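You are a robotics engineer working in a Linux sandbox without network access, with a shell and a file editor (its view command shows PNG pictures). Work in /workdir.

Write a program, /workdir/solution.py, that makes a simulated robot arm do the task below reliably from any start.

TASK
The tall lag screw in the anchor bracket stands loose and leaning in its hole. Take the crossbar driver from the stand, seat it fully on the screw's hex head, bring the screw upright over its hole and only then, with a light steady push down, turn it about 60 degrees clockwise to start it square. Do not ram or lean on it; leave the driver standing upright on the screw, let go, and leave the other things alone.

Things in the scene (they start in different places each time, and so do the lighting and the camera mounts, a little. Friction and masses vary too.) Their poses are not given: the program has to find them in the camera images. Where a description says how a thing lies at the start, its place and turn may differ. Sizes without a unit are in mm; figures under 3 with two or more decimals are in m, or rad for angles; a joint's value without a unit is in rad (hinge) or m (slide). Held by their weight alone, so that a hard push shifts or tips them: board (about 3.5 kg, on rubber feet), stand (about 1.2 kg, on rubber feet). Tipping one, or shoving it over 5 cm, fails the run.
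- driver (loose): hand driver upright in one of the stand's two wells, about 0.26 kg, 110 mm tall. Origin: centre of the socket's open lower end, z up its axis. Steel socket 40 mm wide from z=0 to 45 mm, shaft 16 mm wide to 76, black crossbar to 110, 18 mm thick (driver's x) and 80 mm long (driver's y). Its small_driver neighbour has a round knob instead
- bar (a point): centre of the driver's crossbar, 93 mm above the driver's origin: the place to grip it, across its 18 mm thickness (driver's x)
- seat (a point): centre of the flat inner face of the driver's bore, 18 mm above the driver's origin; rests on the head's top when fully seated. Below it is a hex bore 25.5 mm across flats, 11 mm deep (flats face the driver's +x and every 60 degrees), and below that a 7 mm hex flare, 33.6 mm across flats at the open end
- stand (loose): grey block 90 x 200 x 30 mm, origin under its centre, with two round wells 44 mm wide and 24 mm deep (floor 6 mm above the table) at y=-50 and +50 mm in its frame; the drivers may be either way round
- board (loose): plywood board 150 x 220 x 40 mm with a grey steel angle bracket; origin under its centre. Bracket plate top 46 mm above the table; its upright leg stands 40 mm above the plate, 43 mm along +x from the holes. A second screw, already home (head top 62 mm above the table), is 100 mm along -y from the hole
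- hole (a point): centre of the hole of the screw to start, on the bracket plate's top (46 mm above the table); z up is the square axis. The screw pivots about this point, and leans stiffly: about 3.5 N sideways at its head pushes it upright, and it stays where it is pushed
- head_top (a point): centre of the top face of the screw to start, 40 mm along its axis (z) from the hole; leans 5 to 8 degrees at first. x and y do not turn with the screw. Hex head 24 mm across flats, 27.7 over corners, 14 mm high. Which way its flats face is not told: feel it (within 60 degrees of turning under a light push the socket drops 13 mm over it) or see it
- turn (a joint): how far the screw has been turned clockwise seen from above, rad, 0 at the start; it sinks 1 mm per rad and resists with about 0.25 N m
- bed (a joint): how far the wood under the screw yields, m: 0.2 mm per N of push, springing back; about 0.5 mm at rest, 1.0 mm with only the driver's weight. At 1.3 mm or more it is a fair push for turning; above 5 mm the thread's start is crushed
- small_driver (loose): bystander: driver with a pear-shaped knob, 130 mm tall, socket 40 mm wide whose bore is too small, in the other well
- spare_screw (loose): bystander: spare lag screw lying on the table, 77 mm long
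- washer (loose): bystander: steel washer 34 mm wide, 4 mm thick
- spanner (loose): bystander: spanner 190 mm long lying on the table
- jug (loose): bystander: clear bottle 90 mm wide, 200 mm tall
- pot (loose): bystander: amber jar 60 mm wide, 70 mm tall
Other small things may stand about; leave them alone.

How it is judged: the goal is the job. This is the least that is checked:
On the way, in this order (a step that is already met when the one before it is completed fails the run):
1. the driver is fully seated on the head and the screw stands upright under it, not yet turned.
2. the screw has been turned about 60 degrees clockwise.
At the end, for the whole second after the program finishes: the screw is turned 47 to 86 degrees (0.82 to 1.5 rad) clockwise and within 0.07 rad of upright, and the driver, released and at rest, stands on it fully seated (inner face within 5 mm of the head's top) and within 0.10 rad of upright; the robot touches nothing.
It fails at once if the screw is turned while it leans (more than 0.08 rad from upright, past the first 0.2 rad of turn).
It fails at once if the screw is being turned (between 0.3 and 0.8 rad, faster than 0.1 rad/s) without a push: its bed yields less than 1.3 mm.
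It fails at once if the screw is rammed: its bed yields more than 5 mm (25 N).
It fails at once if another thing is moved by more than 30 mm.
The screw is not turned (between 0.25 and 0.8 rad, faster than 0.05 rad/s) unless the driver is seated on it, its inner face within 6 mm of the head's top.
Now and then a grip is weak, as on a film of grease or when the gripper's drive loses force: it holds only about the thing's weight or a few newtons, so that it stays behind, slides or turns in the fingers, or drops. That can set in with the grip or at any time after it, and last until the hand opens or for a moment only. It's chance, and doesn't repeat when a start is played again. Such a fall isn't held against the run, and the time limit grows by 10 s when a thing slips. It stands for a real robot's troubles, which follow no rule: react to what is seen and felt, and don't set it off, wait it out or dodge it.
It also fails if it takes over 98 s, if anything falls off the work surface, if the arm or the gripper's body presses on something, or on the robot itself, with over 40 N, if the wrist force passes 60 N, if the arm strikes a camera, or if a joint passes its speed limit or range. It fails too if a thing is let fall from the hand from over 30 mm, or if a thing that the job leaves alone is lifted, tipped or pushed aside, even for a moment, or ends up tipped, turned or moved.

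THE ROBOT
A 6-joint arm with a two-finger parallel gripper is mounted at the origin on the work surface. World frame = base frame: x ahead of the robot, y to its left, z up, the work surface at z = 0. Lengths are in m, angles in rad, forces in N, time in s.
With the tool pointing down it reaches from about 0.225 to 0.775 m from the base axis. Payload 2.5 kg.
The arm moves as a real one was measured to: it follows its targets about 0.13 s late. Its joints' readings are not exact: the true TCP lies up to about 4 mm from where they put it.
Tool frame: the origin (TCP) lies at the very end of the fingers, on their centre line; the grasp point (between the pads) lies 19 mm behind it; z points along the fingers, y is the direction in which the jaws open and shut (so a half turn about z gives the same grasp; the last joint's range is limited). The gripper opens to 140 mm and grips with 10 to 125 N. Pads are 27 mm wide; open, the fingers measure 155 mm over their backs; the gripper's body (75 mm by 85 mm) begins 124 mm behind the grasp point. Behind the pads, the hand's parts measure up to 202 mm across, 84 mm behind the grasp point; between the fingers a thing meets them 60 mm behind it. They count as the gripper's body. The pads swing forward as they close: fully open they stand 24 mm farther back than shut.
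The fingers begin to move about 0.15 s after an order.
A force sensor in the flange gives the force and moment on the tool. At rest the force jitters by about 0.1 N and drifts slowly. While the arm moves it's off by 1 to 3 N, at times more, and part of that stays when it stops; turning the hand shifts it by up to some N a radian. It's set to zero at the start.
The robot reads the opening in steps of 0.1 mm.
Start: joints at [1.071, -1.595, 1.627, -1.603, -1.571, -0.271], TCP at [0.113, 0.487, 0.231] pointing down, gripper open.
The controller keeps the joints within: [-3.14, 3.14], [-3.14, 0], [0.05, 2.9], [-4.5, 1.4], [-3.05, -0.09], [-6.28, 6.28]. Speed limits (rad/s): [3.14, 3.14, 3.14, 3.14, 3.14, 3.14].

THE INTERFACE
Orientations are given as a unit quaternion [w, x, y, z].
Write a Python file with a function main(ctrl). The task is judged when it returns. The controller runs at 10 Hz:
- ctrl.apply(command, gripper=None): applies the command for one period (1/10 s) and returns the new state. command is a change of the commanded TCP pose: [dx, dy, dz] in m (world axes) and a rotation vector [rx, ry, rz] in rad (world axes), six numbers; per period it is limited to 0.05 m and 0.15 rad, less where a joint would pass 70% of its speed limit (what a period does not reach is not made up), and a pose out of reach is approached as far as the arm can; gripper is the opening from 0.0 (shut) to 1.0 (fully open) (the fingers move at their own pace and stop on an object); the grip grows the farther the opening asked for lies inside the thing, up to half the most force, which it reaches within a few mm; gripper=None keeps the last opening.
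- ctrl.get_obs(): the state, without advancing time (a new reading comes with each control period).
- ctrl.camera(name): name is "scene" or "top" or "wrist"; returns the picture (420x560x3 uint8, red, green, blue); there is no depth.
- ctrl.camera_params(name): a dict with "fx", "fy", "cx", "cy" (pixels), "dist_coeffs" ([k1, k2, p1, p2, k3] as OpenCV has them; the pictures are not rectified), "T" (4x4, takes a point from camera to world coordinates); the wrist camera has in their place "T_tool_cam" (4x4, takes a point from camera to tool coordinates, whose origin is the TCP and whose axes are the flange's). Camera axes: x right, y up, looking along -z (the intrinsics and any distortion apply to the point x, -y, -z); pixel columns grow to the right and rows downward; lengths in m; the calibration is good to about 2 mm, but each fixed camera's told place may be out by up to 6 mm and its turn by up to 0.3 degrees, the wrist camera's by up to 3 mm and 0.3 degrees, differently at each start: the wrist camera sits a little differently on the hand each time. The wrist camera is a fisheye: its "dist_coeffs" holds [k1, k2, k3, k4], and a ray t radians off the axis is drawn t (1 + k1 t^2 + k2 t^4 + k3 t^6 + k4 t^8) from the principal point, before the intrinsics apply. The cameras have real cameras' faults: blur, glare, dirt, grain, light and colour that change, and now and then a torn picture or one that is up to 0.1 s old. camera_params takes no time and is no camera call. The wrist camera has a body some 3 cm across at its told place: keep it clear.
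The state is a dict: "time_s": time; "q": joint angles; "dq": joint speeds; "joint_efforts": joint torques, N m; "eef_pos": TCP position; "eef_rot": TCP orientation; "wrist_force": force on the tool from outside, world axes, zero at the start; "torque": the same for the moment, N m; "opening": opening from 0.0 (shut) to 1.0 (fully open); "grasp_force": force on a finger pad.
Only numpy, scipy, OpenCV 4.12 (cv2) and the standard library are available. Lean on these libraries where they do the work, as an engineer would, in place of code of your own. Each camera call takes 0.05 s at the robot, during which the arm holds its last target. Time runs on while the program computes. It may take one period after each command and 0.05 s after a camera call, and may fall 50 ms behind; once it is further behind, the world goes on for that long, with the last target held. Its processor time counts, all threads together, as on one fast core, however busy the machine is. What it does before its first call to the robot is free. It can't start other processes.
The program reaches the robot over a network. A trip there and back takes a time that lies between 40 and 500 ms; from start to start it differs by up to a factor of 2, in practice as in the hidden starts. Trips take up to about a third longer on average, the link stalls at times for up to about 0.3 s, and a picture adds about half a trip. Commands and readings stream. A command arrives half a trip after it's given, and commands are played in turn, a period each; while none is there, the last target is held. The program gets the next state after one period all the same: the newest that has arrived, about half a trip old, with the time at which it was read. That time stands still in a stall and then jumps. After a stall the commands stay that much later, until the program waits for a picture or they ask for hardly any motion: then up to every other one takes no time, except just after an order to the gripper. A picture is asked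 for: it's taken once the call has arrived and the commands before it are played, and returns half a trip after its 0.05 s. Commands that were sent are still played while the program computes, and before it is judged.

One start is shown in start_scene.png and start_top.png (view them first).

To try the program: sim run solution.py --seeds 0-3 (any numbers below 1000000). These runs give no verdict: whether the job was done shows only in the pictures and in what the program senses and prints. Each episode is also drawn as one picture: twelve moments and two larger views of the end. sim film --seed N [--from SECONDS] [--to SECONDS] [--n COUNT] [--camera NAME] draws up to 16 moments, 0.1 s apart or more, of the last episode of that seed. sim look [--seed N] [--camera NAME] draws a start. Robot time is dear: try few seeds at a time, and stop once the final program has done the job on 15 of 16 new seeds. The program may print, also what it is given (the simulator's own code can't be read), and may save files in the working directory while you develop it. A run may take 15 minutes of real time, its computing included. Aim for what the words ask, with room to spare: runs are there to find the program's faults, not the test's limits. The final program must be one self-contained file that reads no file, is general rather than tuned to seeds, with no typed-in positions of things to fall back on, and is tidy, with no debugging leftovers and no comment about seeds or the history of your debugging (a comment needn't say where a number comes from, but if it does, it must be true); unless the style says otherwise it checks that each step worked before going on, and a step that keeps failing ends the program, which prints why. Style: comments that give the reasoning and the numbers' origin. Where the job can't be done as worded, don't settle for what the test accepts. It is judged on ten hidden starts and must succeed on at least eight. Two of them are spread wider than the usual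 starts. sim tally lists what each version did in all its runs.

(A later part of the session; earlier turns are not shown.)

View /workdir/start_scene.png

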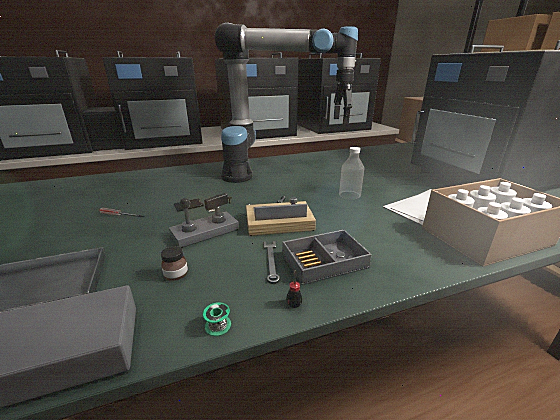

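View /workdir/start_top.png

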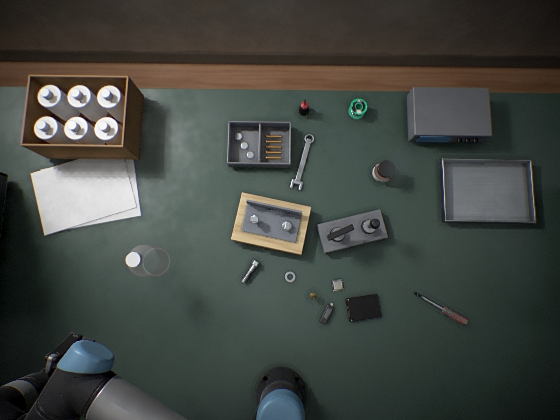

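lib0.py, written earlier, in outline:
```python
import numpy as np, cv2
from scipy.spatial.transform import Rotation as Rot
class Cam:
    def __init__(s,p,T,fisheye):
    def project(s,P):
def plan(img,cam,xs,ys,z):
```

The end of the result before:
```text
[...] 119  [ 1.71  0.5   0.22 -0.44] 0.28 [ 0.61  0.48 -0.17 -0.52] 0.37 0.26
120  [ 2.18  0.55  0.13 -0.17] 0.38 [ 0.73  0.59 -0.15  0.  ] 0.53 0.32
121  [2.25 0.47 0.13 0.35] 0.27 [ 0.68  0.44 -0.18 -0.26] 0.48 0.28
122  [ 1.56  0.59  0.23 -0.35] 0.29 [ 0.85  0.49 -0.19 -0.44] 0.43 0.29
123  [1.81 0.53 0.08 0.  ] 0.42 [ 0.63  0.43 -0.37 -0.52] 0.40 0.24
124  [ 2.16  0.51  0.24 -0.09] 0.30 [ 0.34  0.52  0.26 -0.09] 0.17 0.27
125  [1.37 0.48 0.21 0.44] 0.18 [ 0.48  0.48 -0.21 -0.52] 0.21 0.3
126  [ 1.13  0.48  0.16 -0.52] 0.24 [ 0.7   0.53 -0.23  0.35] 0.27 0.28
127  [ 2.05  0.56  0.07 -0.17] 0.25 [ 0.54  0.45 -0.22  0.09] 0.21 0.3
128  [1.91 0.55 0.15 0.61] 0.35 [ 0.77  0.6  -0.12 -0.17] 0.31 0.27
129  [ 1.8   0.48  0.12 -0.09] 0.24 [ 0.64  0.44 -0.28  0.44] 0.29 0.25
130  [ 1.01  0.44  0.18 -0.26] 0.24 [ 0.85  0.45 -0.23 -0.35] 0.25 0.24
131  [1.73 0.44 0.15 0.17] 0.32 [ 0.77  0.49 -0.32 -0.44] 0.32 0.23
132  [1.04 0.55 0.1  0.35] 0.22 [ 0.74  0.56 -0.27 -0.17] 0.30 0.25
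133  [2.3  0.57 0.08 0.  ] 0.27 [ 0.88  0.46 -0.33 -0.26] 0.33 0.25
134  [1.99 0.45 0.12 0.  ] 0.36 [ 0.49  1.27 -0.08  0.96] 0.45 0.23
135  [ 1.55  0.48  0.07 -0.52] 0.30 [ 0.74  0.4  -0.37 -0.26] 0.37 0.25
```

```bash
cd /workdir; cat > p1_body.py <<'E'
import pickle
np.set_printoptions(precision=4,suppress=True,linewidth=200)
def down(yaw): return Rot.from_euler('z',yaw)*Rot.from_euler('x',np.pi)
def main(ctrl):
    o=ctrl.get_obs(); P=np.array(o['eef_pos']); Y=np.radians(76.9)
    R=Rot.from_quat(o['eef_rot'],scalar_first=True); m=R.as_matrix(); Y=np.arctan2(m[1,0],m[0,0])
    log=[]; shots=[]
    def step(c,g=None):
        o=ctrl.apply(c,g); log.append((o,P.copy(),Y)); return o
    def move(p,y,g=None):
        nonlocal P,Y
        p=np.array(p); n=int(max(np.linalg.norm(p-P)/0.02,abs(y-Y)/0.085,3))+1
        s=np.diff((1-np.cos(np.linspace(0,np.pi,n+1)))/2); dp=p-P; dy=y-Y
        for k in s: P=P+dp*k; Y+=dy*k; step(np.r_[dp*k,0,0,dy*k],g)
    def shot(tag):
        for _ in range(4): step(np.zeros(6))
        im=ctrl.camera('wrist'); o=step(np.zeros(6)); shots.append((tag,im,o,P.copy(),Y)); print(tag,round(o['time_s'],2),(o['eef_pos']-P)*1e3,o['wrist_force'])
    p=ctrl.camera_params('top'); cam=Cam(p,p['T'],False); im=ctrl.camera('top')
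    b,_=find_block(im,cam,(.15,.22),.04,(1,1,0)); s,_=find_block(im,cam,(.09,.2),.03,(0,0,-1)); print(b,s)
    h=np.array(b[1:3])+.03*np.array([-np.sin(b[3]),np.cos(b[3])])
    move(P+[0,0,.04],Y); move([*h,.27],Y); 
    for dy in (np.pi,np.pi/2,0):
        y=b[3]+dy; move([*(h-.03*np.array([np.cos(y),np.sin(y)])),.11],y); shot('b')
    move(P+[0,0,.12],Y); move([*s[1:3],.23],Y)
    for dy in (0,np.pi/2,np.pi):
        y=s[3]+dy; move([*(s[1:3]-.03*np.array([np.cos(y),np.sin(y)])),.15],y); shot('s')
    k="%08x"%(int(abs(np.array(p["T"])).sum()*1e8)%2**32)
    pickle.dump(dict(top=(p,im),b=b,s=s,shots=shots,log=log,w=ctrl.camera_params('wrist')),open(f"d/v_{k}.pkl","wb")); print(k)
E
cat lib0.py p1_body.py > p1.py; sim run p1.py --seeds 0-2
```

```text
seed 0: ran (23.41 s, 0.12 s of it while the program computed)
  peaks (forces smoothed over 0.04 s; joint_speed as a share of its limit): {'wrist_N': 1.55, 'joint_speed': 0.41}
  printed:
    (1.111335039138794, np.float64(0.415907541890263), np.float64(0.2557898717483984), np.float64(0.6981317007977318)) (0.7027121186256409, np.float64(0.623304023080133), np.float64(-0.31256378211855257), np.float64(-0.2617993877991494))
    b 6.14 [-0.0097  0.0364  0.0033] [-5.424  -9.2849 -0.0226]
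    b 8.69 [-0.0146  0.0349  0.0134] [-5.7236 -0.984   0.401 ]
    b 11.25 [-0.0197  0.019  -0.0024] [ 3.0185 -1.3992 -0.2456]
    s 16.92 [-0.0018  0.0461  0.0218] [ 4.7431 -6.1931 -0.3147]
    s 19.5 [-0.0146  0.0064  0.0225] [-0.1773  0.6749 -0.4834]
    s 22.05 [ 0.0316  0.0496 -0.0073] [-7.0693 -4.0308 -0.7815]
    235d2f9e
seed 1: ran (21.23 s, 0.1 s of it while the program computed)
  peaks (forces smoothed over 0.04 s; joint_speed as a share of its limit): {'wrist_N': 1.27, 'joint_speed': 0.43}
  printed:
    (2.0066447257995605, np.float64(0.5073240083140496), np.float64(0.21016983347335016), np.float64(-0.3490658503988659)) (0.6131945848464966, np.float64(0.51765022433164), np.float64(-0.12889324877992164), np.float64(0.17453292519943295))
    b 5.53 [ 0.0401 -0.0236  0.025 ] [1.4468 6.0744 1.4223]
    b 8.1 [-0.0106  0.0123  0.0024] [1.0589 0.1431 0.5025]
    b 10.68 [0.0161 0.0065 0.0162] [-4.6961  0.9495  0.0064]
    s 14.68 [ 0.0158 -0.0135 -0.0253] [-4.3439  0.2975 -0.162 ]
    s 17.27 [ 0.0079 -0.0114  0.0303] [ 0.641   1.7693 -0.0761]
    s 19.85 [ 0.0051 -0.0217  0.0042] [-0.1483  5.7947 -0.2903]
    23aa4834
seed 2: ran (22.66 s, 0.13 s of it while the program computed)
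  peaks (forces smoothed over 0.04 s; joint_speed as a share of its limit): {'wrist_N': 1.26, 'joint_speed': 0.41}
  printed:
    (2.073859214782715, np.float64(0.47863236877574256), np.float64(0.029469040294250126), np.float64(0.3490658503988659)) (0.9459587931632996, np.float64(0.4654422863405995), np.float64(-0.23985571585149862), np.float64(-0.5235987755982988))
    b 6.85 [0.0306 0.0329 0.0329] [-1.6671  1.1277  0.1617]
    b 9.43 [0.0355 0.0087 0.0148] [ 0.5772  1.1211 -0.2663]
    b 12.06 [ 0.0279 -0.0163  0.0388] [-0.2377 -1.5645 -0.3086]
    s 16.02 [0.0173 0.0196 0.0329] [-2.4495 -0.6492  0.4079]
    s 18.66 [0.0347 0.026  0.0203] [-0.2468  0.7084  0.6556]
    s 21.27 [0.0246 0.0181 0.0353] [-0.7301  1.9198 -0.2731]
    24098d9e
seed 0 drawn, picture: /workdir/pics/film_5_0.png
seed 1 drawn, picture: /workdir/pics/film_5_1.png
seed 2 drawn, picture: /workdir/pics/film_5_2.png
3 run
```

```bash
cd /workdir; python3 -c "
import cv2,numpy as np,pickle,glob
R=[];R2=[]
for f in sorted(glob.glob('d/v_*')):
    D=pickle.load(open(f,'rb')); I=[cv2.resize(s[1][90:300,180:390,::-1],None,fx=3,fy=3,interpolation=cv2.INTER_CUBIC) for s in D['shots']]
    R.append(np.hstack(I[:3])); R2.append(np.hstack(I[3:]))
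cv2.imwrite('m.png',np.vstack(R));cv2.imwrite('m2.png',np.vstack(R2))"
```

View /workdir/m.png

View /workdir/m2.png

View /workdir/pics/film_5_0.png

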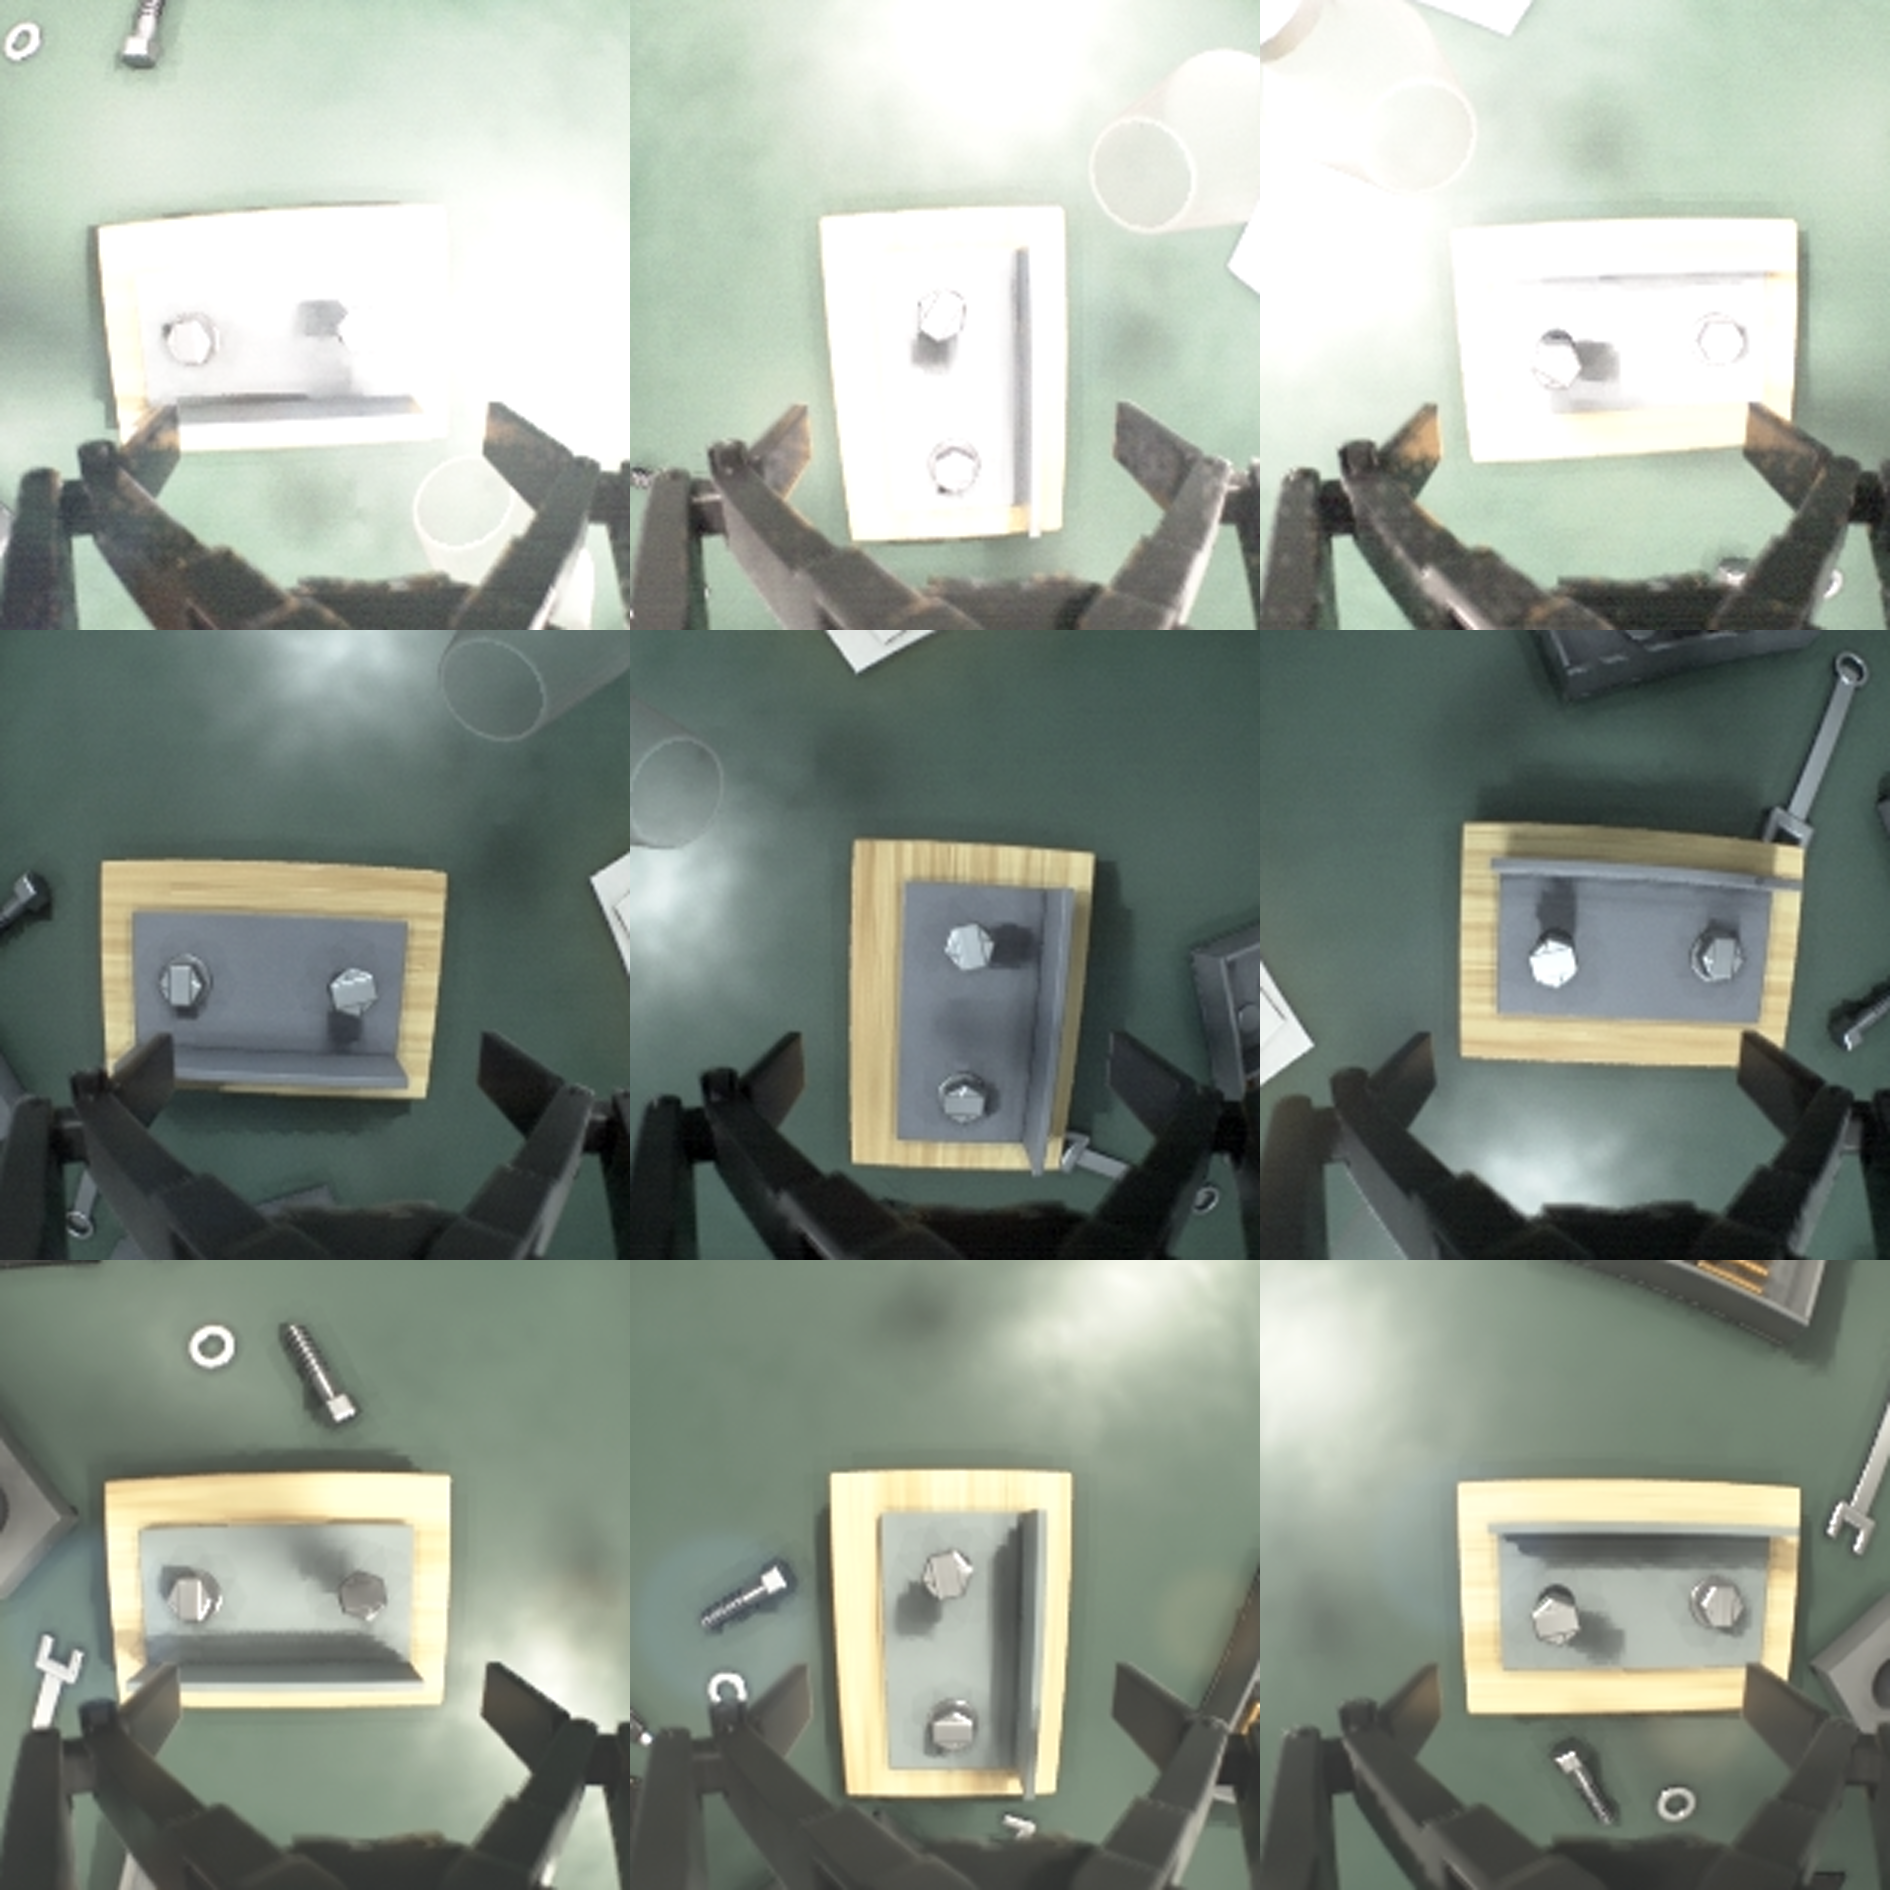

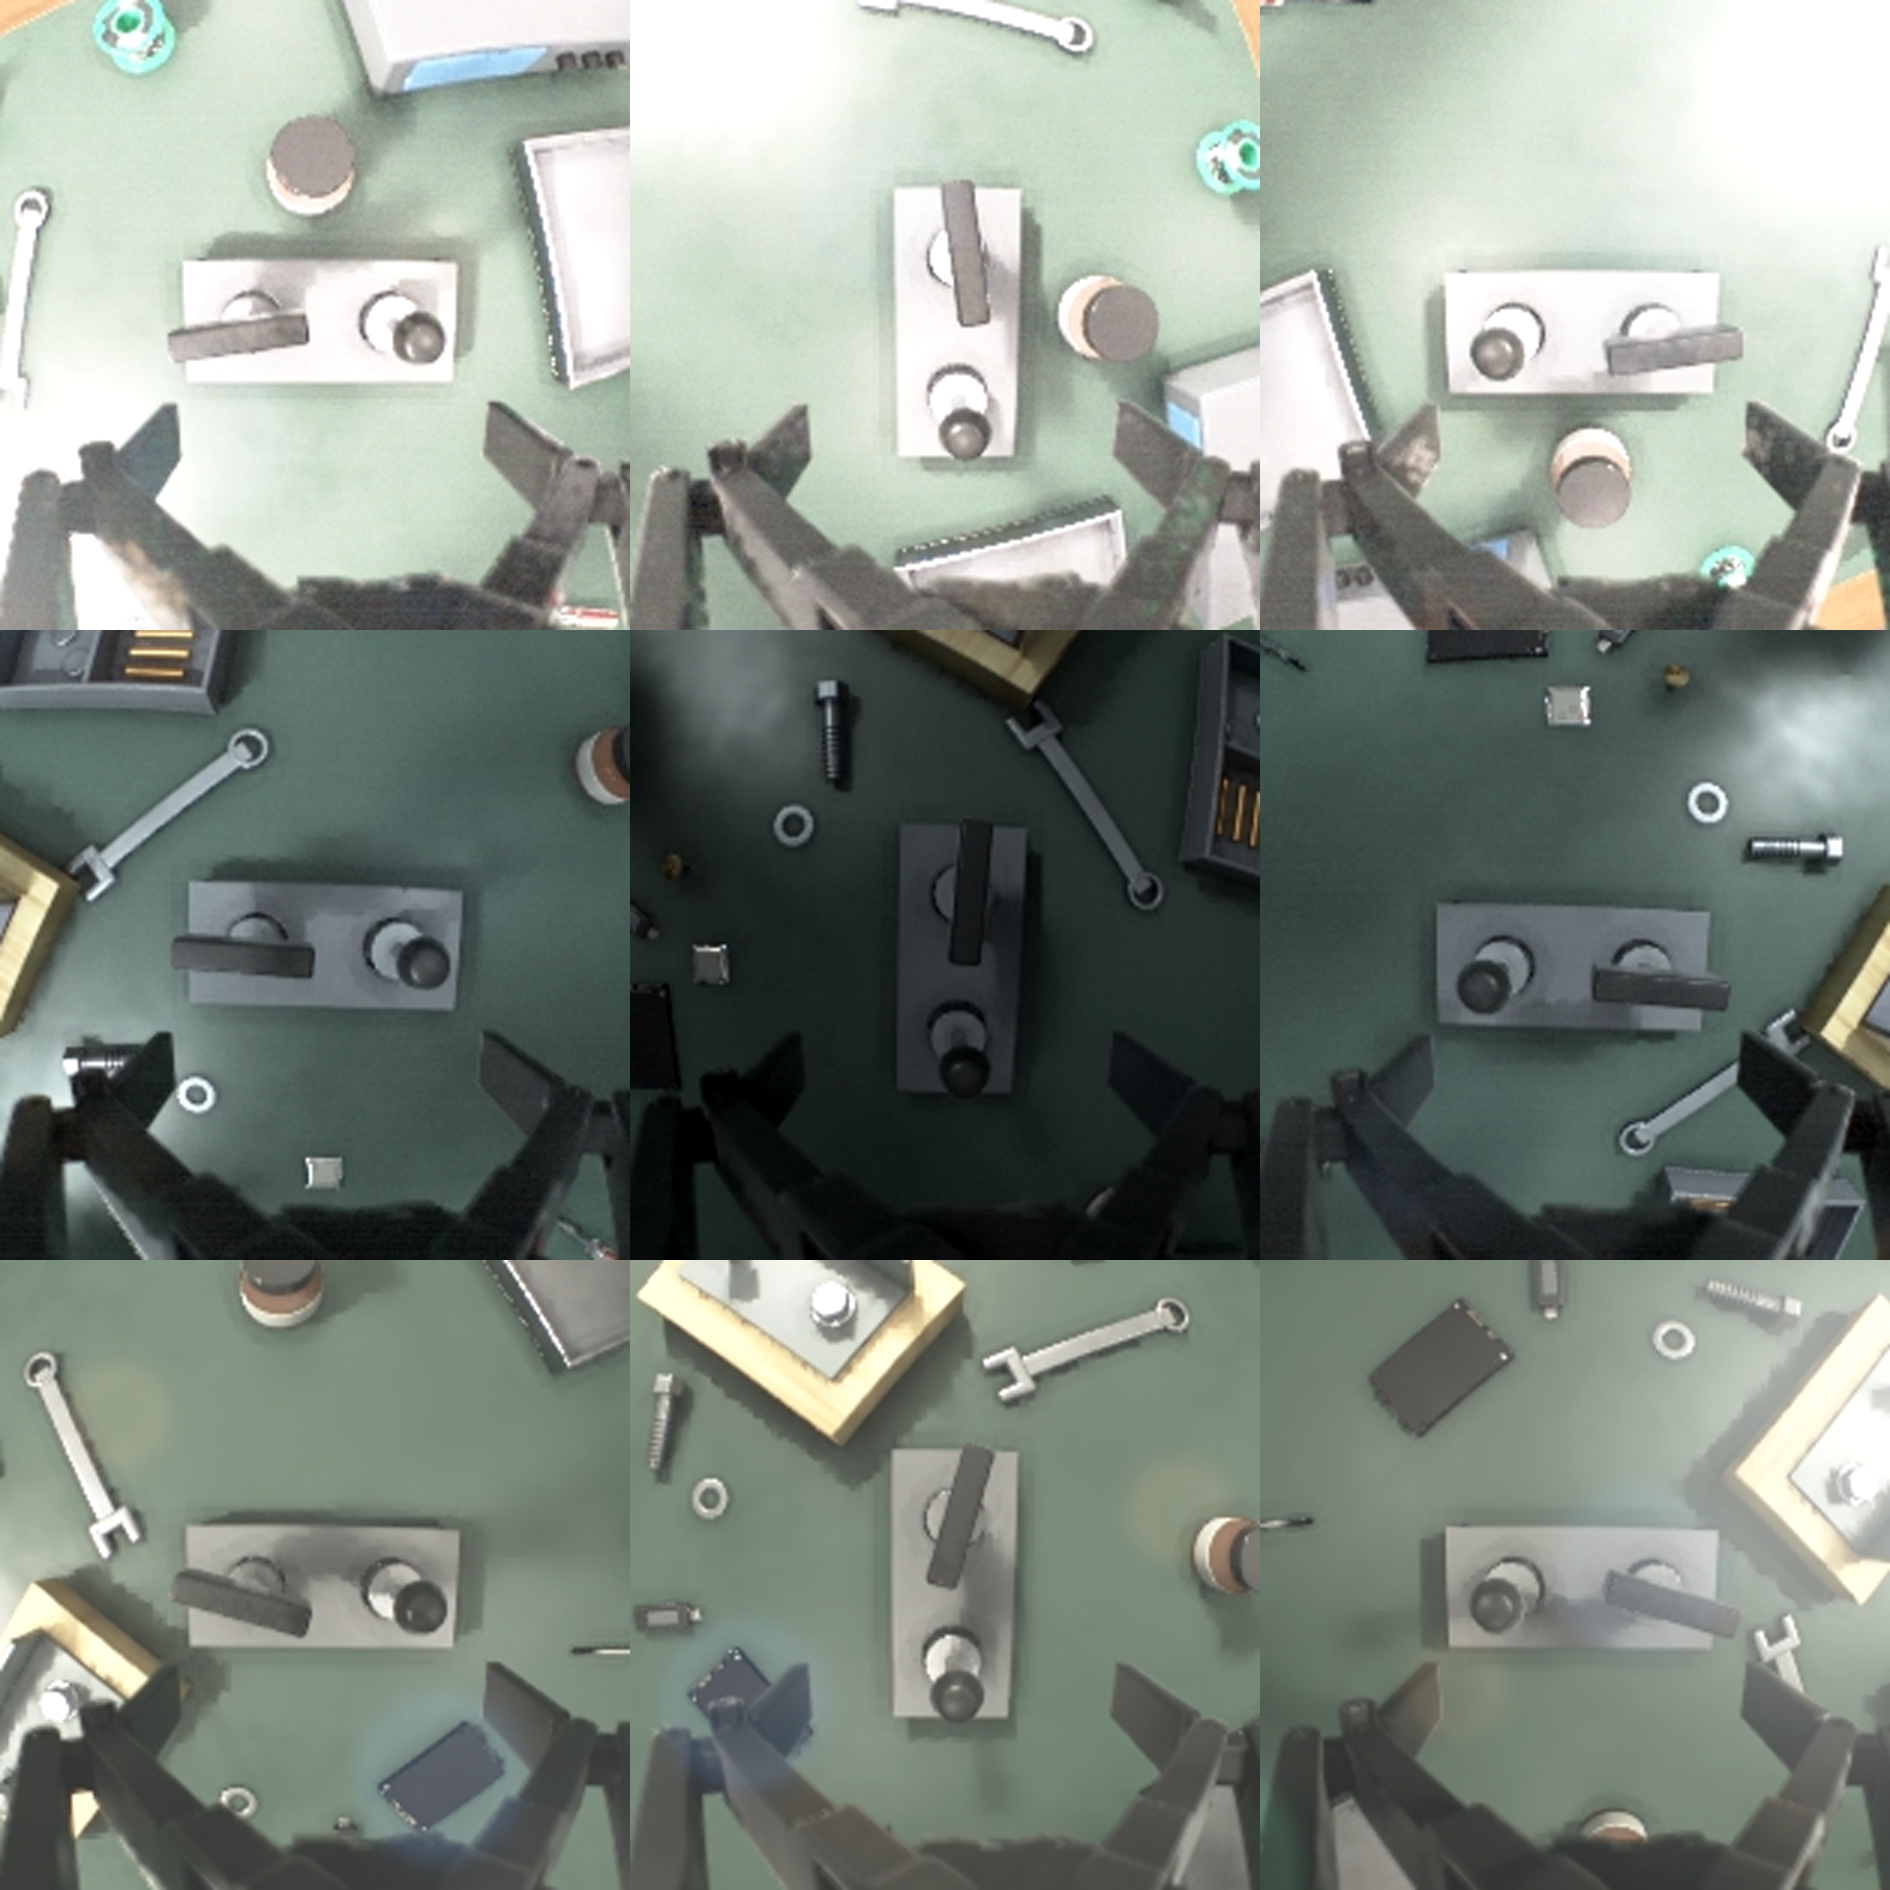

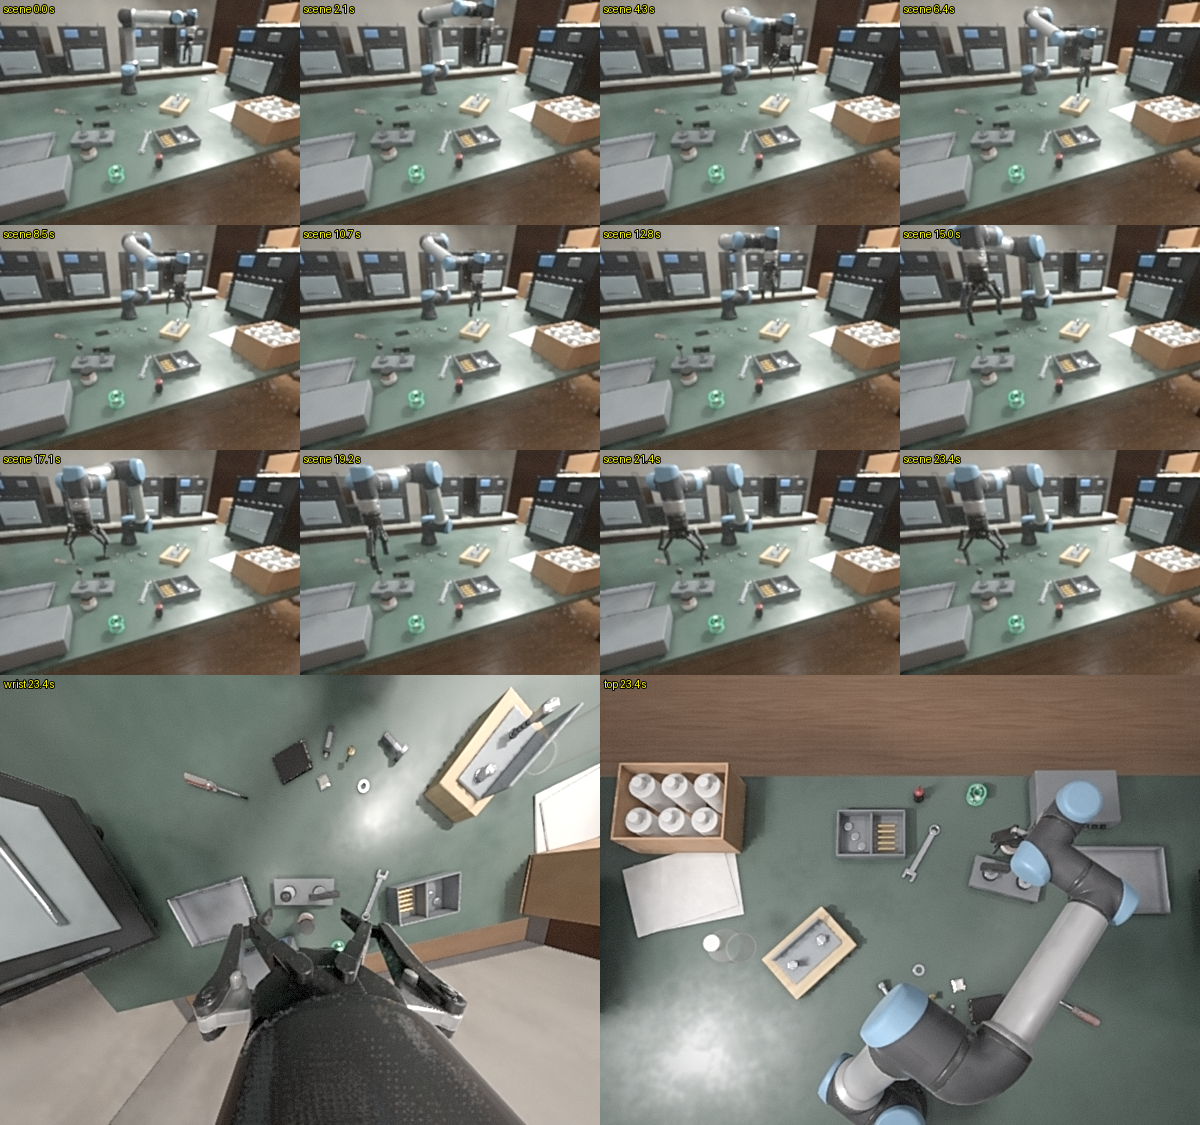

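```bash
cd /workdir; cat > t1.py <<'E'
from lib0 import *
import pickle,glob,time
from scipy.optimize import least_squares
from scipy.ndimage import map_coordinates
np.set_printoptions(precision=2,suppress=True,linewidth=200)
def tool(o):
    T=np.eye(4); T[:3,:3]=Rot.from_quat(o['eef_rot'],scalar_first=True).as_matrix(); T[:3,3]=o['eef_pos']; return T
def cam_of(w,T,c):
    M=np.array(w['T_tool_cam']).copy(); M[:3,3]+=c[:3]; M[:3,:3]=Rot.from_rotvec(c[3:6]).as_matrix()@M[:3,:3]
    return Cam(w,T@M,True)
def seg(a,b,n):
    a,b=np.array(a,float),np.array(b,float); t=(np.arange(n)+.5)/n
    d=(b-a)/np.linalg.norm(b-a)
    return np.c_[a+np.outer(t,b-a),np.tile(d,(n,1))]
def rect(x0,x1,y0,y1,z,sp=.006):
    C=[(x0,y0,z),(x1,y0,z),(x1,y1,z),(x0,y1,z)]
    return np.vstack([seg(C[i],C[(i+1)%4],int(np.linalg.norm(np.subtract(C[i],C[(i+1)%4]))/sp)) for i in range(4)])
def place(E,p):
    R=Rot.from_euler('z',p[3]).as_matrix(); return E[:,:3]@R.T+p[:3],E[:,3:]@R.T
def snap(img,uv,n,w):
    s=np.arange(-w-1,w+1.01,.5); t=np.c_[-n[:,1],n[:,0]]
    pr=0
    for k in (-1,0,1):
        q=(uv[:,None]+s[None,:,None]*n[:,None]+k*t[:,None]).astype(np.float32)
        pr=pr+cv2.remap(img,q[...,0],q[...,1],cv2.INTER_CUBIC)/3
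    g=np.linalg.norm(pr[:,2:]-pr[:,:-2],axis=2); s=s[1:-1]
    i=np.argmax(g[:,1:-1]*np.exp(-.5*(s[1:-1]/w)**2),1)+1; r=np.arange(len(i))
    a,b,c=g[r,i-1],g[r,i],g[r,i+1]
    off=s[i]+.5*np.clip(.5*(a-c)/np.minimum(a-2*b+c,-1e-6),-1,1)
    return off,b
if __name__=='__main__':
  out=[]
  for f in sorted(glob.glob('d/v_*')):
    D=pickle.load(open(f,'rb')); S=D['shots'][:3]; w=D['w']; b=D['b']
    E=rect(-.075,.075,-.11,.11,.04)
    x=np.r_[b[1],b[2],0,b[3],np.zeros(6),0]; x0=x.copy(); sig=np.r_[1,1,.003,1,[.002]*3,[.003]*3,.5]
    ims=[cv2.GaussianBlur(s[1].astype(np.float32),(0,0),.6) for s in S]
    for win in (7,5,3,2,1.5):
        obs=[]
        for s,im in zip(S,ims):
            cam=cam_of(w,tool(s[2]),x[4:10]); P,T=place(E,x[:4]); uv=cam.project(P); t=cam.project(P+1e-3*T)-uv; t/=np.linalg.norm(t,axis=1)[:,None]; n=np.c_[-t[:,1],t[:,0]]
            off,g=snap(im,uv,n,win); obs.append((uv+off[:,None]*n,n,g/(g+15)))
        def res(x):
            P,_=place(E,x[:4])
            return np.concatenate([(((cam_of(w,tool(s[2]),x[4:10]).project(P)-q)*n).sum(1)+x[10])*wt/.3 for s,(q,n,wt) in zip(S,obs)]+[(x-x0)/sig*2])
        r=least_squares(res,x,loss='cauchy',f_scale=win/1.5,x_scale=sig.clip(max=.01)); x=r.x
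    print(f,(x-x0)[:10]*1e3,x[10],np.median(abs(r.fun))*.3)
    row=[]
    for z,s in zip((.046,)*3,S):
        cam=cam_of(w,tool(s[2]),x[4:10]); X,Y=np.meshgrid(np.arange(-.09,.09,1/3000),np.arange(.12,-.12,-1/3000))
        P=np.dstack([X,Y,0*X+z])@Rot.from_euler('z',x[3]).as_matrix().T+x[:3]; uv=cam.project(P).astype(np.float32)
        im=cv2.remap(s[1],uv[...,0],uv[...,1],cv2.INTER_CUBIC)[...,::-1].copy()
        for gx in range(-80,90,10):
            for gy in range(-110,120,10): cv2.circle(im,(270+3*gx,360-3*gy),1,(0,0,255) if gx%50 or gy%50 else (255,0,0),-1)
        row.append(im)
    out.append(np.hstack(row))
  cv2.imwrite('m.png',np.vstack(out[1:]))
E
python3 t1.py
```

View /workdir/m.png

```text
d/v_235d2f9e.pkl [-1.06 -2.53  0.77 52.    1.95 -0.43  0.29 -0.21  1.73  0.02] 0.43577720886970867 0.08544881695767763
d/v_23aa4834.pkl [  8.37  -7.4   -0.27 -42.77   1.18   1.57  -0.12  -1.45   3.14  -0.05] 0.16471386758440087 0.07961354302293445
d/v_24098d9e.pkl [-1.34 -1.68  0.68  9.27  1.99 -0.37  0.27  2.04  2.22  0.02] -0.043669890992035 0.07347383028602819
```

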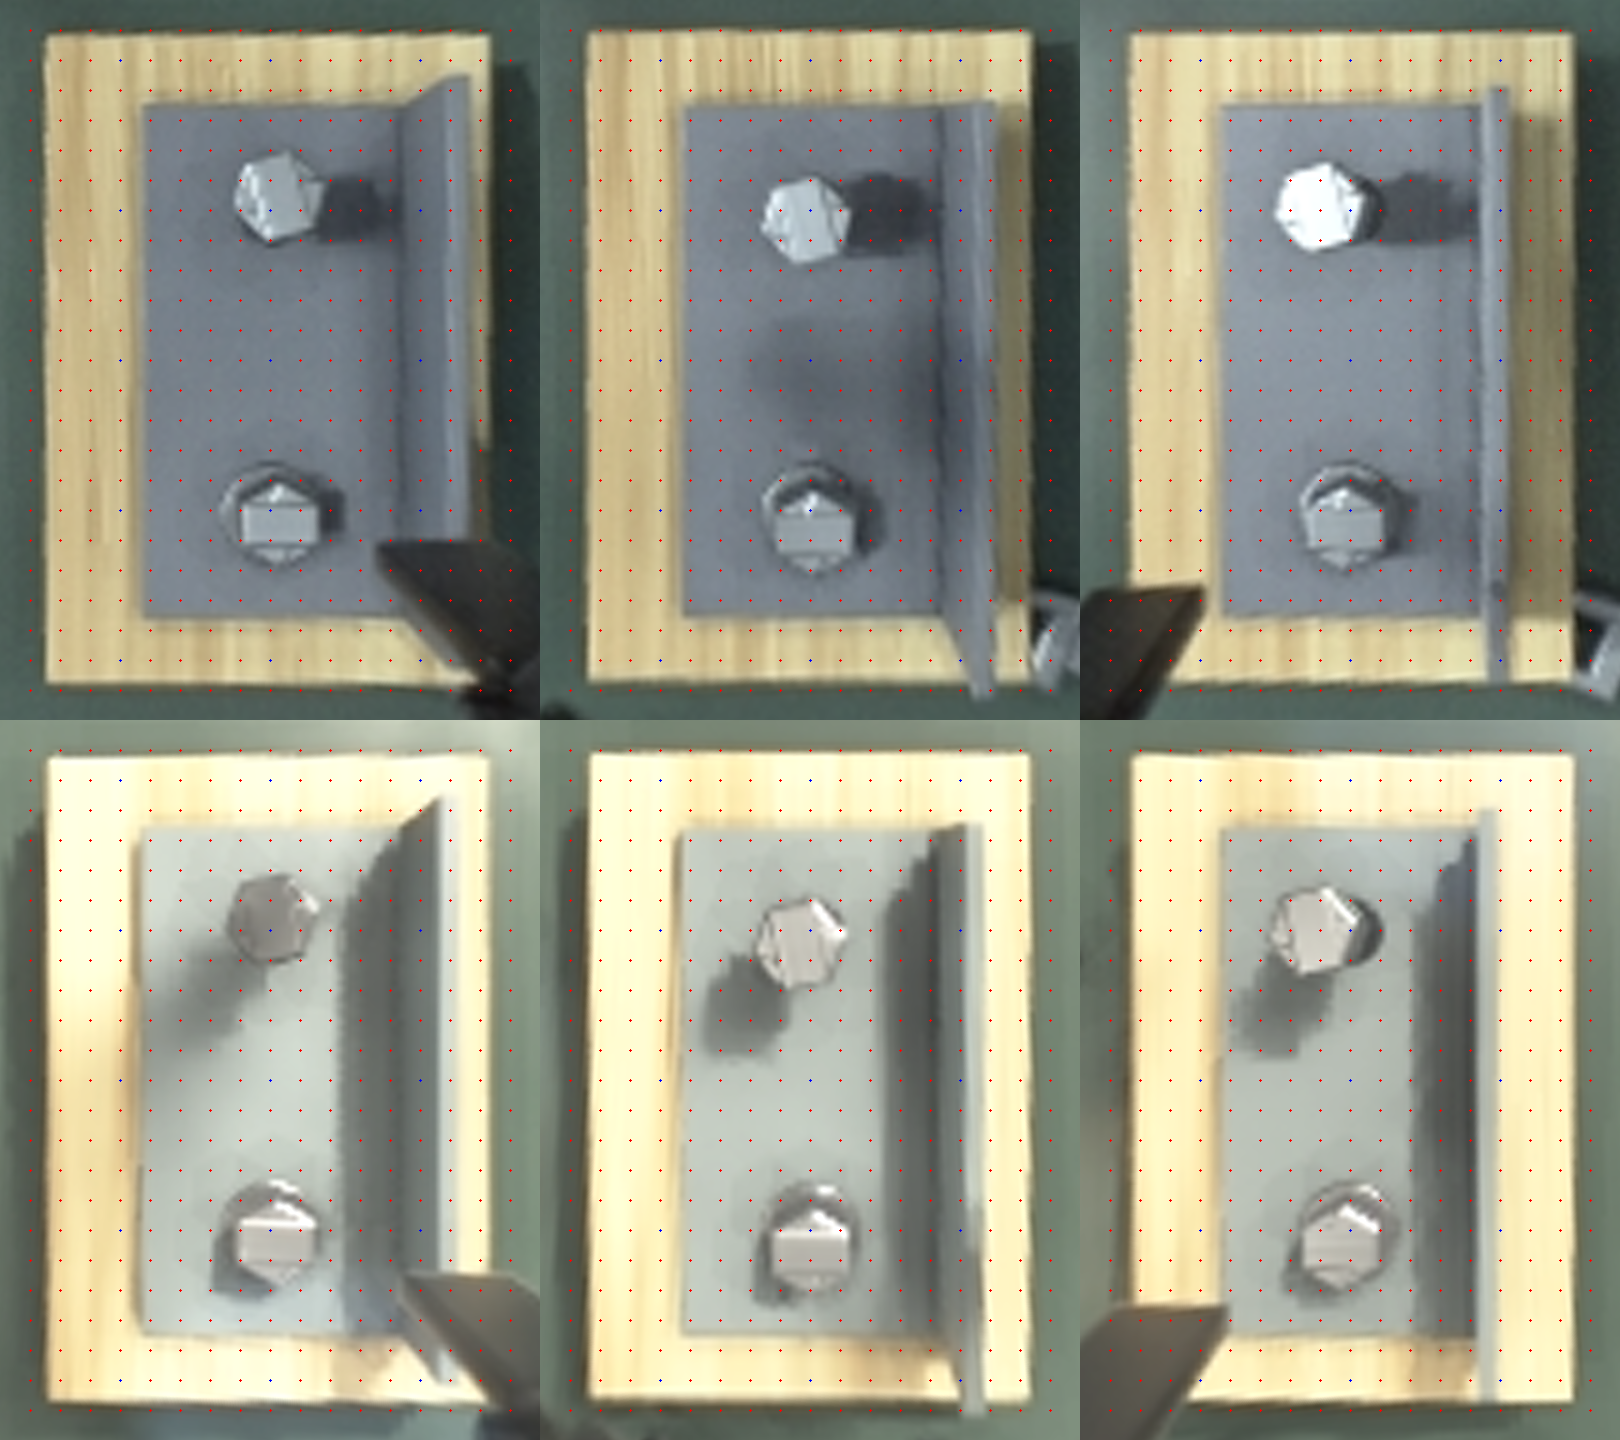

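```bash
cd /workdir; cat > core.py <<'E'
import cv2
import numpy as np
from scipy.optimize import least_squares
from scipy.spatial.transform import Rotation

cv2.setNumThreads(1)    # all threads' processor time is charged to the robot's clock

# ---- Sizes in m, from the task's description unless said otherwise -----------------------------
BOARD = np.array([0.150, 0.220, 0.040])
STAND = np.array([0.090, 0.200, 0.030])
# Measured in rectified wrist pictures: the hole lies on the board's long axis, 50 mm from its
# centre, and the bracket's plate reaches from x = -43 mm and over y = +-85 mm.
HOLE = np.array([0.0, 0.050, 0.046])
PLATE_X, PLATE_Y = -0.043, 0.085
LEG_X, LEG_TOP = 0.043, 0.086
SCREW_LENGTH = 0.040            # hole to head top
HEAD_FLATS = 0.024
WELL_Y, WELL_FLOOR = 0.050, 0.006
# The driver's frame is used turned by a quarter, x along the crossbar, like the tool that holds it.
BAR = np.array([0.080, 0.018, 0.034])
BAR_Z, SEAT_Z = 0.093, 0.018
SOCKET_RADIUS, SOCKET_TOP = 0.020, 0.045
GRASP_BACK = 0.019              # grasp point behind the TCP
PERIOD = 0.1
UP = np.array([0.0, 0.0, 1.0])


class Failure(Exception):
    """A step that cannot be made to work; its text says why."""


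# ---- Geometry ----------------------------------------------------------------------------------
def pose(position=(0, 0, 0), rotvec=(0, 0, 0)):
    T = np.eye(4)
    T[:3, :3] = Rotation.from_rotvec(rotvec).as_matrix()
    T[:3, 3] = position
    return T


def flat(x, y, z, yaw):
    return pose((x, y, z), yaw * UP)


def carry(T, points):
    return points @ T[:3, :3].T + T[:3, 3]


def yaw_of(T):
    return np.arctan2(T[1, 0], T[0, 0])


def nearest(angle, target, period):
    """The angle, give or take whole periods, that lies nearest to the target."""
    return angle + period * np.round((target - angle) / period)


def tilt_to(axis):
    """The rotation vector that leans the vertical onto the axis."""
    return Rotation.align_vectors([axis], [UP])[0].as_rotvec()


DOWN = pose(rotvec=(np.pi, 0, 0))       # tool pointing down, its x along the world's


def hand_at(x, y, z, yaw):
    return flat(x, y, z, yaw) @ DOWN


# ---- Cameras -----------------------------------------------------------------------------------
def project(lens, T, points):
    """Pixels of world points for a camera at T. Both lenses distort radially only."""
    c = (points - T[:3, 3]) @ T[:3, :3] * (1, -1, -1)
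    r = np.hypot(c[..., 0], c[..., 1]) + 1e-12
    k = lens["dist_coeffs"]
    if "T_tool_cam" in lens:
        t, k = np.arctan2(r, c[..., 2]), [k[3], k[2], k[1], k[0], 1]
    else:
        t, k = r / c[..., 2], [k[4], k[1], k[0], 1]
    scale = t * np.polyval(k, t * t) / r
    return c[..., :2] * scale[..., None] * (lens["fx"], lens["fy"]) + (lens["cx"], lens["cy"])


def sample(image, pixels):
    return cv2.remap(image, pixels.astype(np.float32), None, cv2.INTER_CUBIC,
                     borderMode=cv2.BORDER_REPLICATE)


def plan_view(image, lens, T, centre, cell, n):
    """The level plane through centre as an n x n map, x along the columns and y along the rows."""
    steps = (np.arange(n) - n // 2) * cell
    x, y = np.meshgrid(steps, steps)
    return sample(image, project(lens, T, np.dstack([x, y, 0 * x]) + centre))


def tones(image):
    """Brightness, yellowness and greenness as log ratios, which exposure hardly changes."""
    r, g, b = cv2.split(np.log(cv2.GaussianBlur(image.astype(np.float32), (0, 0), 0.8) + 10))
    return cv2.merge([(r + g + b) / 3, r - b, g - (r + b) / 2])


# Contrast of a thing against what lies around it, from the difference of their tones.
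def wood(d):
    return d[..., 0] + 4 * d[..., 1]


def grey(d):
    return 0.5 * np.abs(d[..., 0]) - 8 * d[..., 2]


def dark(d):
    return -d[..., 0]


def find_rectangles(plan, centre, cell, size, yaws, contrast, reach):
    """For each yaw the best place of a rectangle in a plan view: [(score, x, y, yaw)], best first.

    The weakest of the four sides counts most, so that a single strong edge does not win.
    """
    n = len(plan)
    half = np.round(np.asarray(size[:2]) / 2 / cell).astype(int)
    steps = (np.arange(n) - n // 2) * cell
    allowed = (np.hypot(*np.meshgrid(steps, steps)) <= reach).astype(np.uint8)
    found = []
    for yaw in yaws:
        M = cv2.getRotationMatrix2D((n // 2, n // 2), np.degrees(yaw), 1)
        turned = cv2.warpAffine(plan, M, (n, n), borderMode=cv2.BORDER_REPLICATE)
        sides = []
        for axis, h, box in ((1, half[0], (1, 2 * half[1] - 1)), (0, half[1], (2 * half[0] - 1, 1))):
            strips = cv2.blur(turned, box)
            step = np.roll(strips, 2, axis) - np.roll(strips, -2, axis)
            sides += [np.roll(contrast(step), -h, axis), np.roll(contrast(-step), h, axis)]
        score = np.min(sides, axis=0) + 0.3 * np.mean(sides, axis=0)
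        _, best, _, (col, row) = cv2.minMaxLoc(score, allowed)
        x, y, _ = carry(flat(*centre, yaw), np.array([steps[col], steps[row], 0]))
        found.append((best, x, y, yaw))
    return sorted(found, reverse=True)
E
cat > t2.py <<'E'
from core import *
import pickle,time
p=pickle.load(open('d/start_235d2f9e.pkl','rb'))['top'][0]
O=[]
for i in range(100,136):
    im=cv2.imread(f'tops/{i}.png'); t=time.time(); s=''; tn=tones(im[...,::-1])
    for size,k in ((BOARD,wood),(STAND,grey)):
        c=np.array([.45,0,size[2]]); pl=plan_view(tn,p,p['T'],c,.005,280)
        F=find_rectangles(pl,c,.005,size,np.radians(np.arange(-90,90,5)),k,.55); b=F[0]
        sec=[q for q in F if np.hypot(q[1]-b[1],q[2]-b[2])>.05]+[(0,0,0)]
        s+=f' {np.round(b,2)} {np.round(sec[0][:3],2)}'
    print(i,s,round(time.time()-t,2))
E
python3 t2.py
```

```text
100  [3.12 0.48 0.17 0.52] [ 0.49  0.78 -0.06] [ 0.74  0.53 -0.32 -0.09] [0.47 0.49 0.16] 0.27
101  [2.48 0.46 0.18 0.09] [ 0.38  0.82 -0.07] [ 0.93  0.48 -0.34  0.  ] [ 0.34  0.8  -0.34] 0.26
102  [2.45 0.52 0.23 0.52] [0.37 0.43 0.33] [ 0.61  0.47 -0.19  0.17] [0.41 0.76 0.09] 0.26
103  [ 0.81  0.5   0.21 -0.26] [ 0.37  0.83 -0.01] [ 1.01  0.65 -0.21  0.44] [0.52 0.52 0.22] 0.26
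104  [2.71 0.57 0.2  0.17] [0.48 0.71 0.11] [ 0.78  0.52 -0.24 -0.26] [0.3  0.57 0.21] 0.27
105  [0.93 0.59 0.12 0.  ] [ 0.47  0.78 -0.09] [ 1.16  0.49 -0.29 -0.35] [0.41 0.74 0.09] 0.26
106  [2.83 0.5  0.1  0.35] [0.43 0.68 0.06] [ 1.2   0.62 -0.21 -0.26] [ 0.49  0.65 -0.29] 0.28
107  [ 2.85  0.54  0.11 -0.35] [0.62 0.7  0.1 ] [ 1.49  0.52 -0.28  0.17] [0.62 0.55 0.12] 0.28
108  [ 2.1   0.6   0.22 -0.26] [ 0.32  0.76 -0.08] [ 0.86  0.63 -0.25 -0.44] [ 0.45  0.64 -0.35] 0.27
109  [2.33 0.43 0.22 0.7 ] [0.35 0.43 0.17] [ 1.16  0.63 -0.28 -0.44] [ 0.51  0.7  -0.26] 0.27
110  [ 2.73  0.54  0.17 -0.26] [0.47 0.68 0.09] [ 0.51  0.54  0.18 -0.35] [ 0.41  0.65 -0.22] 0.29
111  [3.13 0.49 0.17 0.17] [0.44 0.4  0.33] [ 0.98  0.51 -0.31 -0.17] [0.57 0.39 0.36] 0.26
112  [ 2.82  0.6   0.16 -0.35] [0.51 0.7  0.04] [ 1.23  0.45 -0.16 -0.26] [0.41 0.76 0.12] 0.27
113  [ 2.39  0.48  0.09 -0.09] [ 0.42  0.97 -0.16] [ 0.94  0.5  -0.26 -0.09] [ 0.35  0.79 -0.32] 0.27
114  [3.02 0.6  0.1  0.09] [0.5  0.76 0.07] [ 1.43  0.56 -0.3   0.  ] [ 0.37  0.79 -0.31] 0.27
115  [ 2.48  0.45  0.03 -0.09] [ 0.36  0.41 -0.03] [ 0.96  0.54 -0.29  0.26] [0.44 0.77 0.08] 0.27
116  [0.6  0.55 0.22 0.09] [0.24 0.71 0.09] [ 0.53  0.61 -0.12  0.17] [ 0.25  0.26 -0.22] 0.27
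117  [ 3.28  0.59  0.28 -0.09] [ 0.47  0.62 -0.42] [ 1.14  0.59 -0.33 -0.26] [ 0.62  0.18 -0.27] 0.27
118  [0.47 0.46 0.23 0.17] [ 0.24  0.81 -0.08] [ 1.12  0.47 -0.28 -0.26] [0.3  0.78 0.05] 0.27
119  [ 2.36  0.5   0.22 -0.44] [ 0.49  0.8  -0.07] [ 1.06  0.48 -0.17 -0.52] [0.35 0.79 0.08] 0.27
120  [ 2.93  0.55  0.13 -0.17] [0.49 0.7  0.1 ] [ 1.28  0.59 -0.15  0.  ] [0.59 0.56 0.15] 0.29
121  [2.95 0.48 0.13 0.35] [0.46 0.66 0.07] [ 1.22  0.44 -0.19 -0.26] [0.59 0.47 0.15] 0.27
122  [ 2.15  0.59  0.23 -0.35] [ 0.46  0.97 -0.16] [ 1.35  0.49 -0.2  -0.44] [ 0.37  0.79 -0.3 ] 0.27
123  [2.49 0.53 0.08 0.  ] [0.72 0.7  0.08] [ 1.07  0.43 -0.37 -0.52] [ 0.44  0.99 -0.06] 0.28
124  [ 2.89  0.51  0.25 -0.09] [0.34 0.54 0.2 ] [ 0.54  0.52  0.26 -0.09] [ 0.33  0.74 -0.06] 0.28
125  [1.89 0.48 0.21 0.44] [ 0.29  0.97 -0.16] [ 0.84  0.48 -0.21 -0.52] [0.3 0.5 0.2] 0.28
126  [ 1.59  0.48  0.16 -0.52] [0.26 0.97 0.03] [ 1.16  0.53 -0.23  0.35] [0.58 0.49 0.17] 0.28
127  [ 2.8   0.56  0.07 -0.26] [0.33 0.52 0.02] [ 1.04  0.45 -0.22  0.09] [0.55 0.56 0.06] 0.29
128  [2.52 0.55 0.14 0.61] [0.38 0.75 0.09] [ 1.24  0.6  -0.12 -0.17] [0.53 0.55 0.16] 0.29
129  [ 2.45  0.48  0.12 -0.09] [ 0.35  0.79 -0.34] [ 1.1   0.44 -0.28  0.44] [0.51 0.49 0.13] 0.31
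130  [ 1.38  0.44  0.17 -0.26] [0.24 0.4  0.13] [ 1.38  0.46 -0.23 -0.35] [0.41 0.75 0.08] 0.27
131  [2.41 0.44 0.15 0.17] [ 0.54  0.8  -0.08] [ 1.27  0.49 -0.33 -0.44] [0.57 0.45 0.14] 0.28
132  [1.46 0.55 0.1  0.35] [ 0.33  0.98 -0.11] [ 1.22  0.56 -0.28 -0.26] [0.5  0.56 0.09] 0.27
133  [3.09 0.57 0.08 0.  ] [0.37 0.6  0.04] [ 1.45  0.46 -0.33 -0.26] [0.42 0.74 0.05] 0.27
134  [2.72 0.46 0.12 0.  ] [ 0.5   0.78 -0.05] [ 0.87  0.2  -0.24 -1.57] [ 0.72  0.   -0.02] 0.27
135  [ 2.14  0.49  0.07 -0.52] [ 0.44  0.76 -0.06] [ 1.27  0.39 -0.37 -0.17] [0.49 0.5  0.08] 0.27
```

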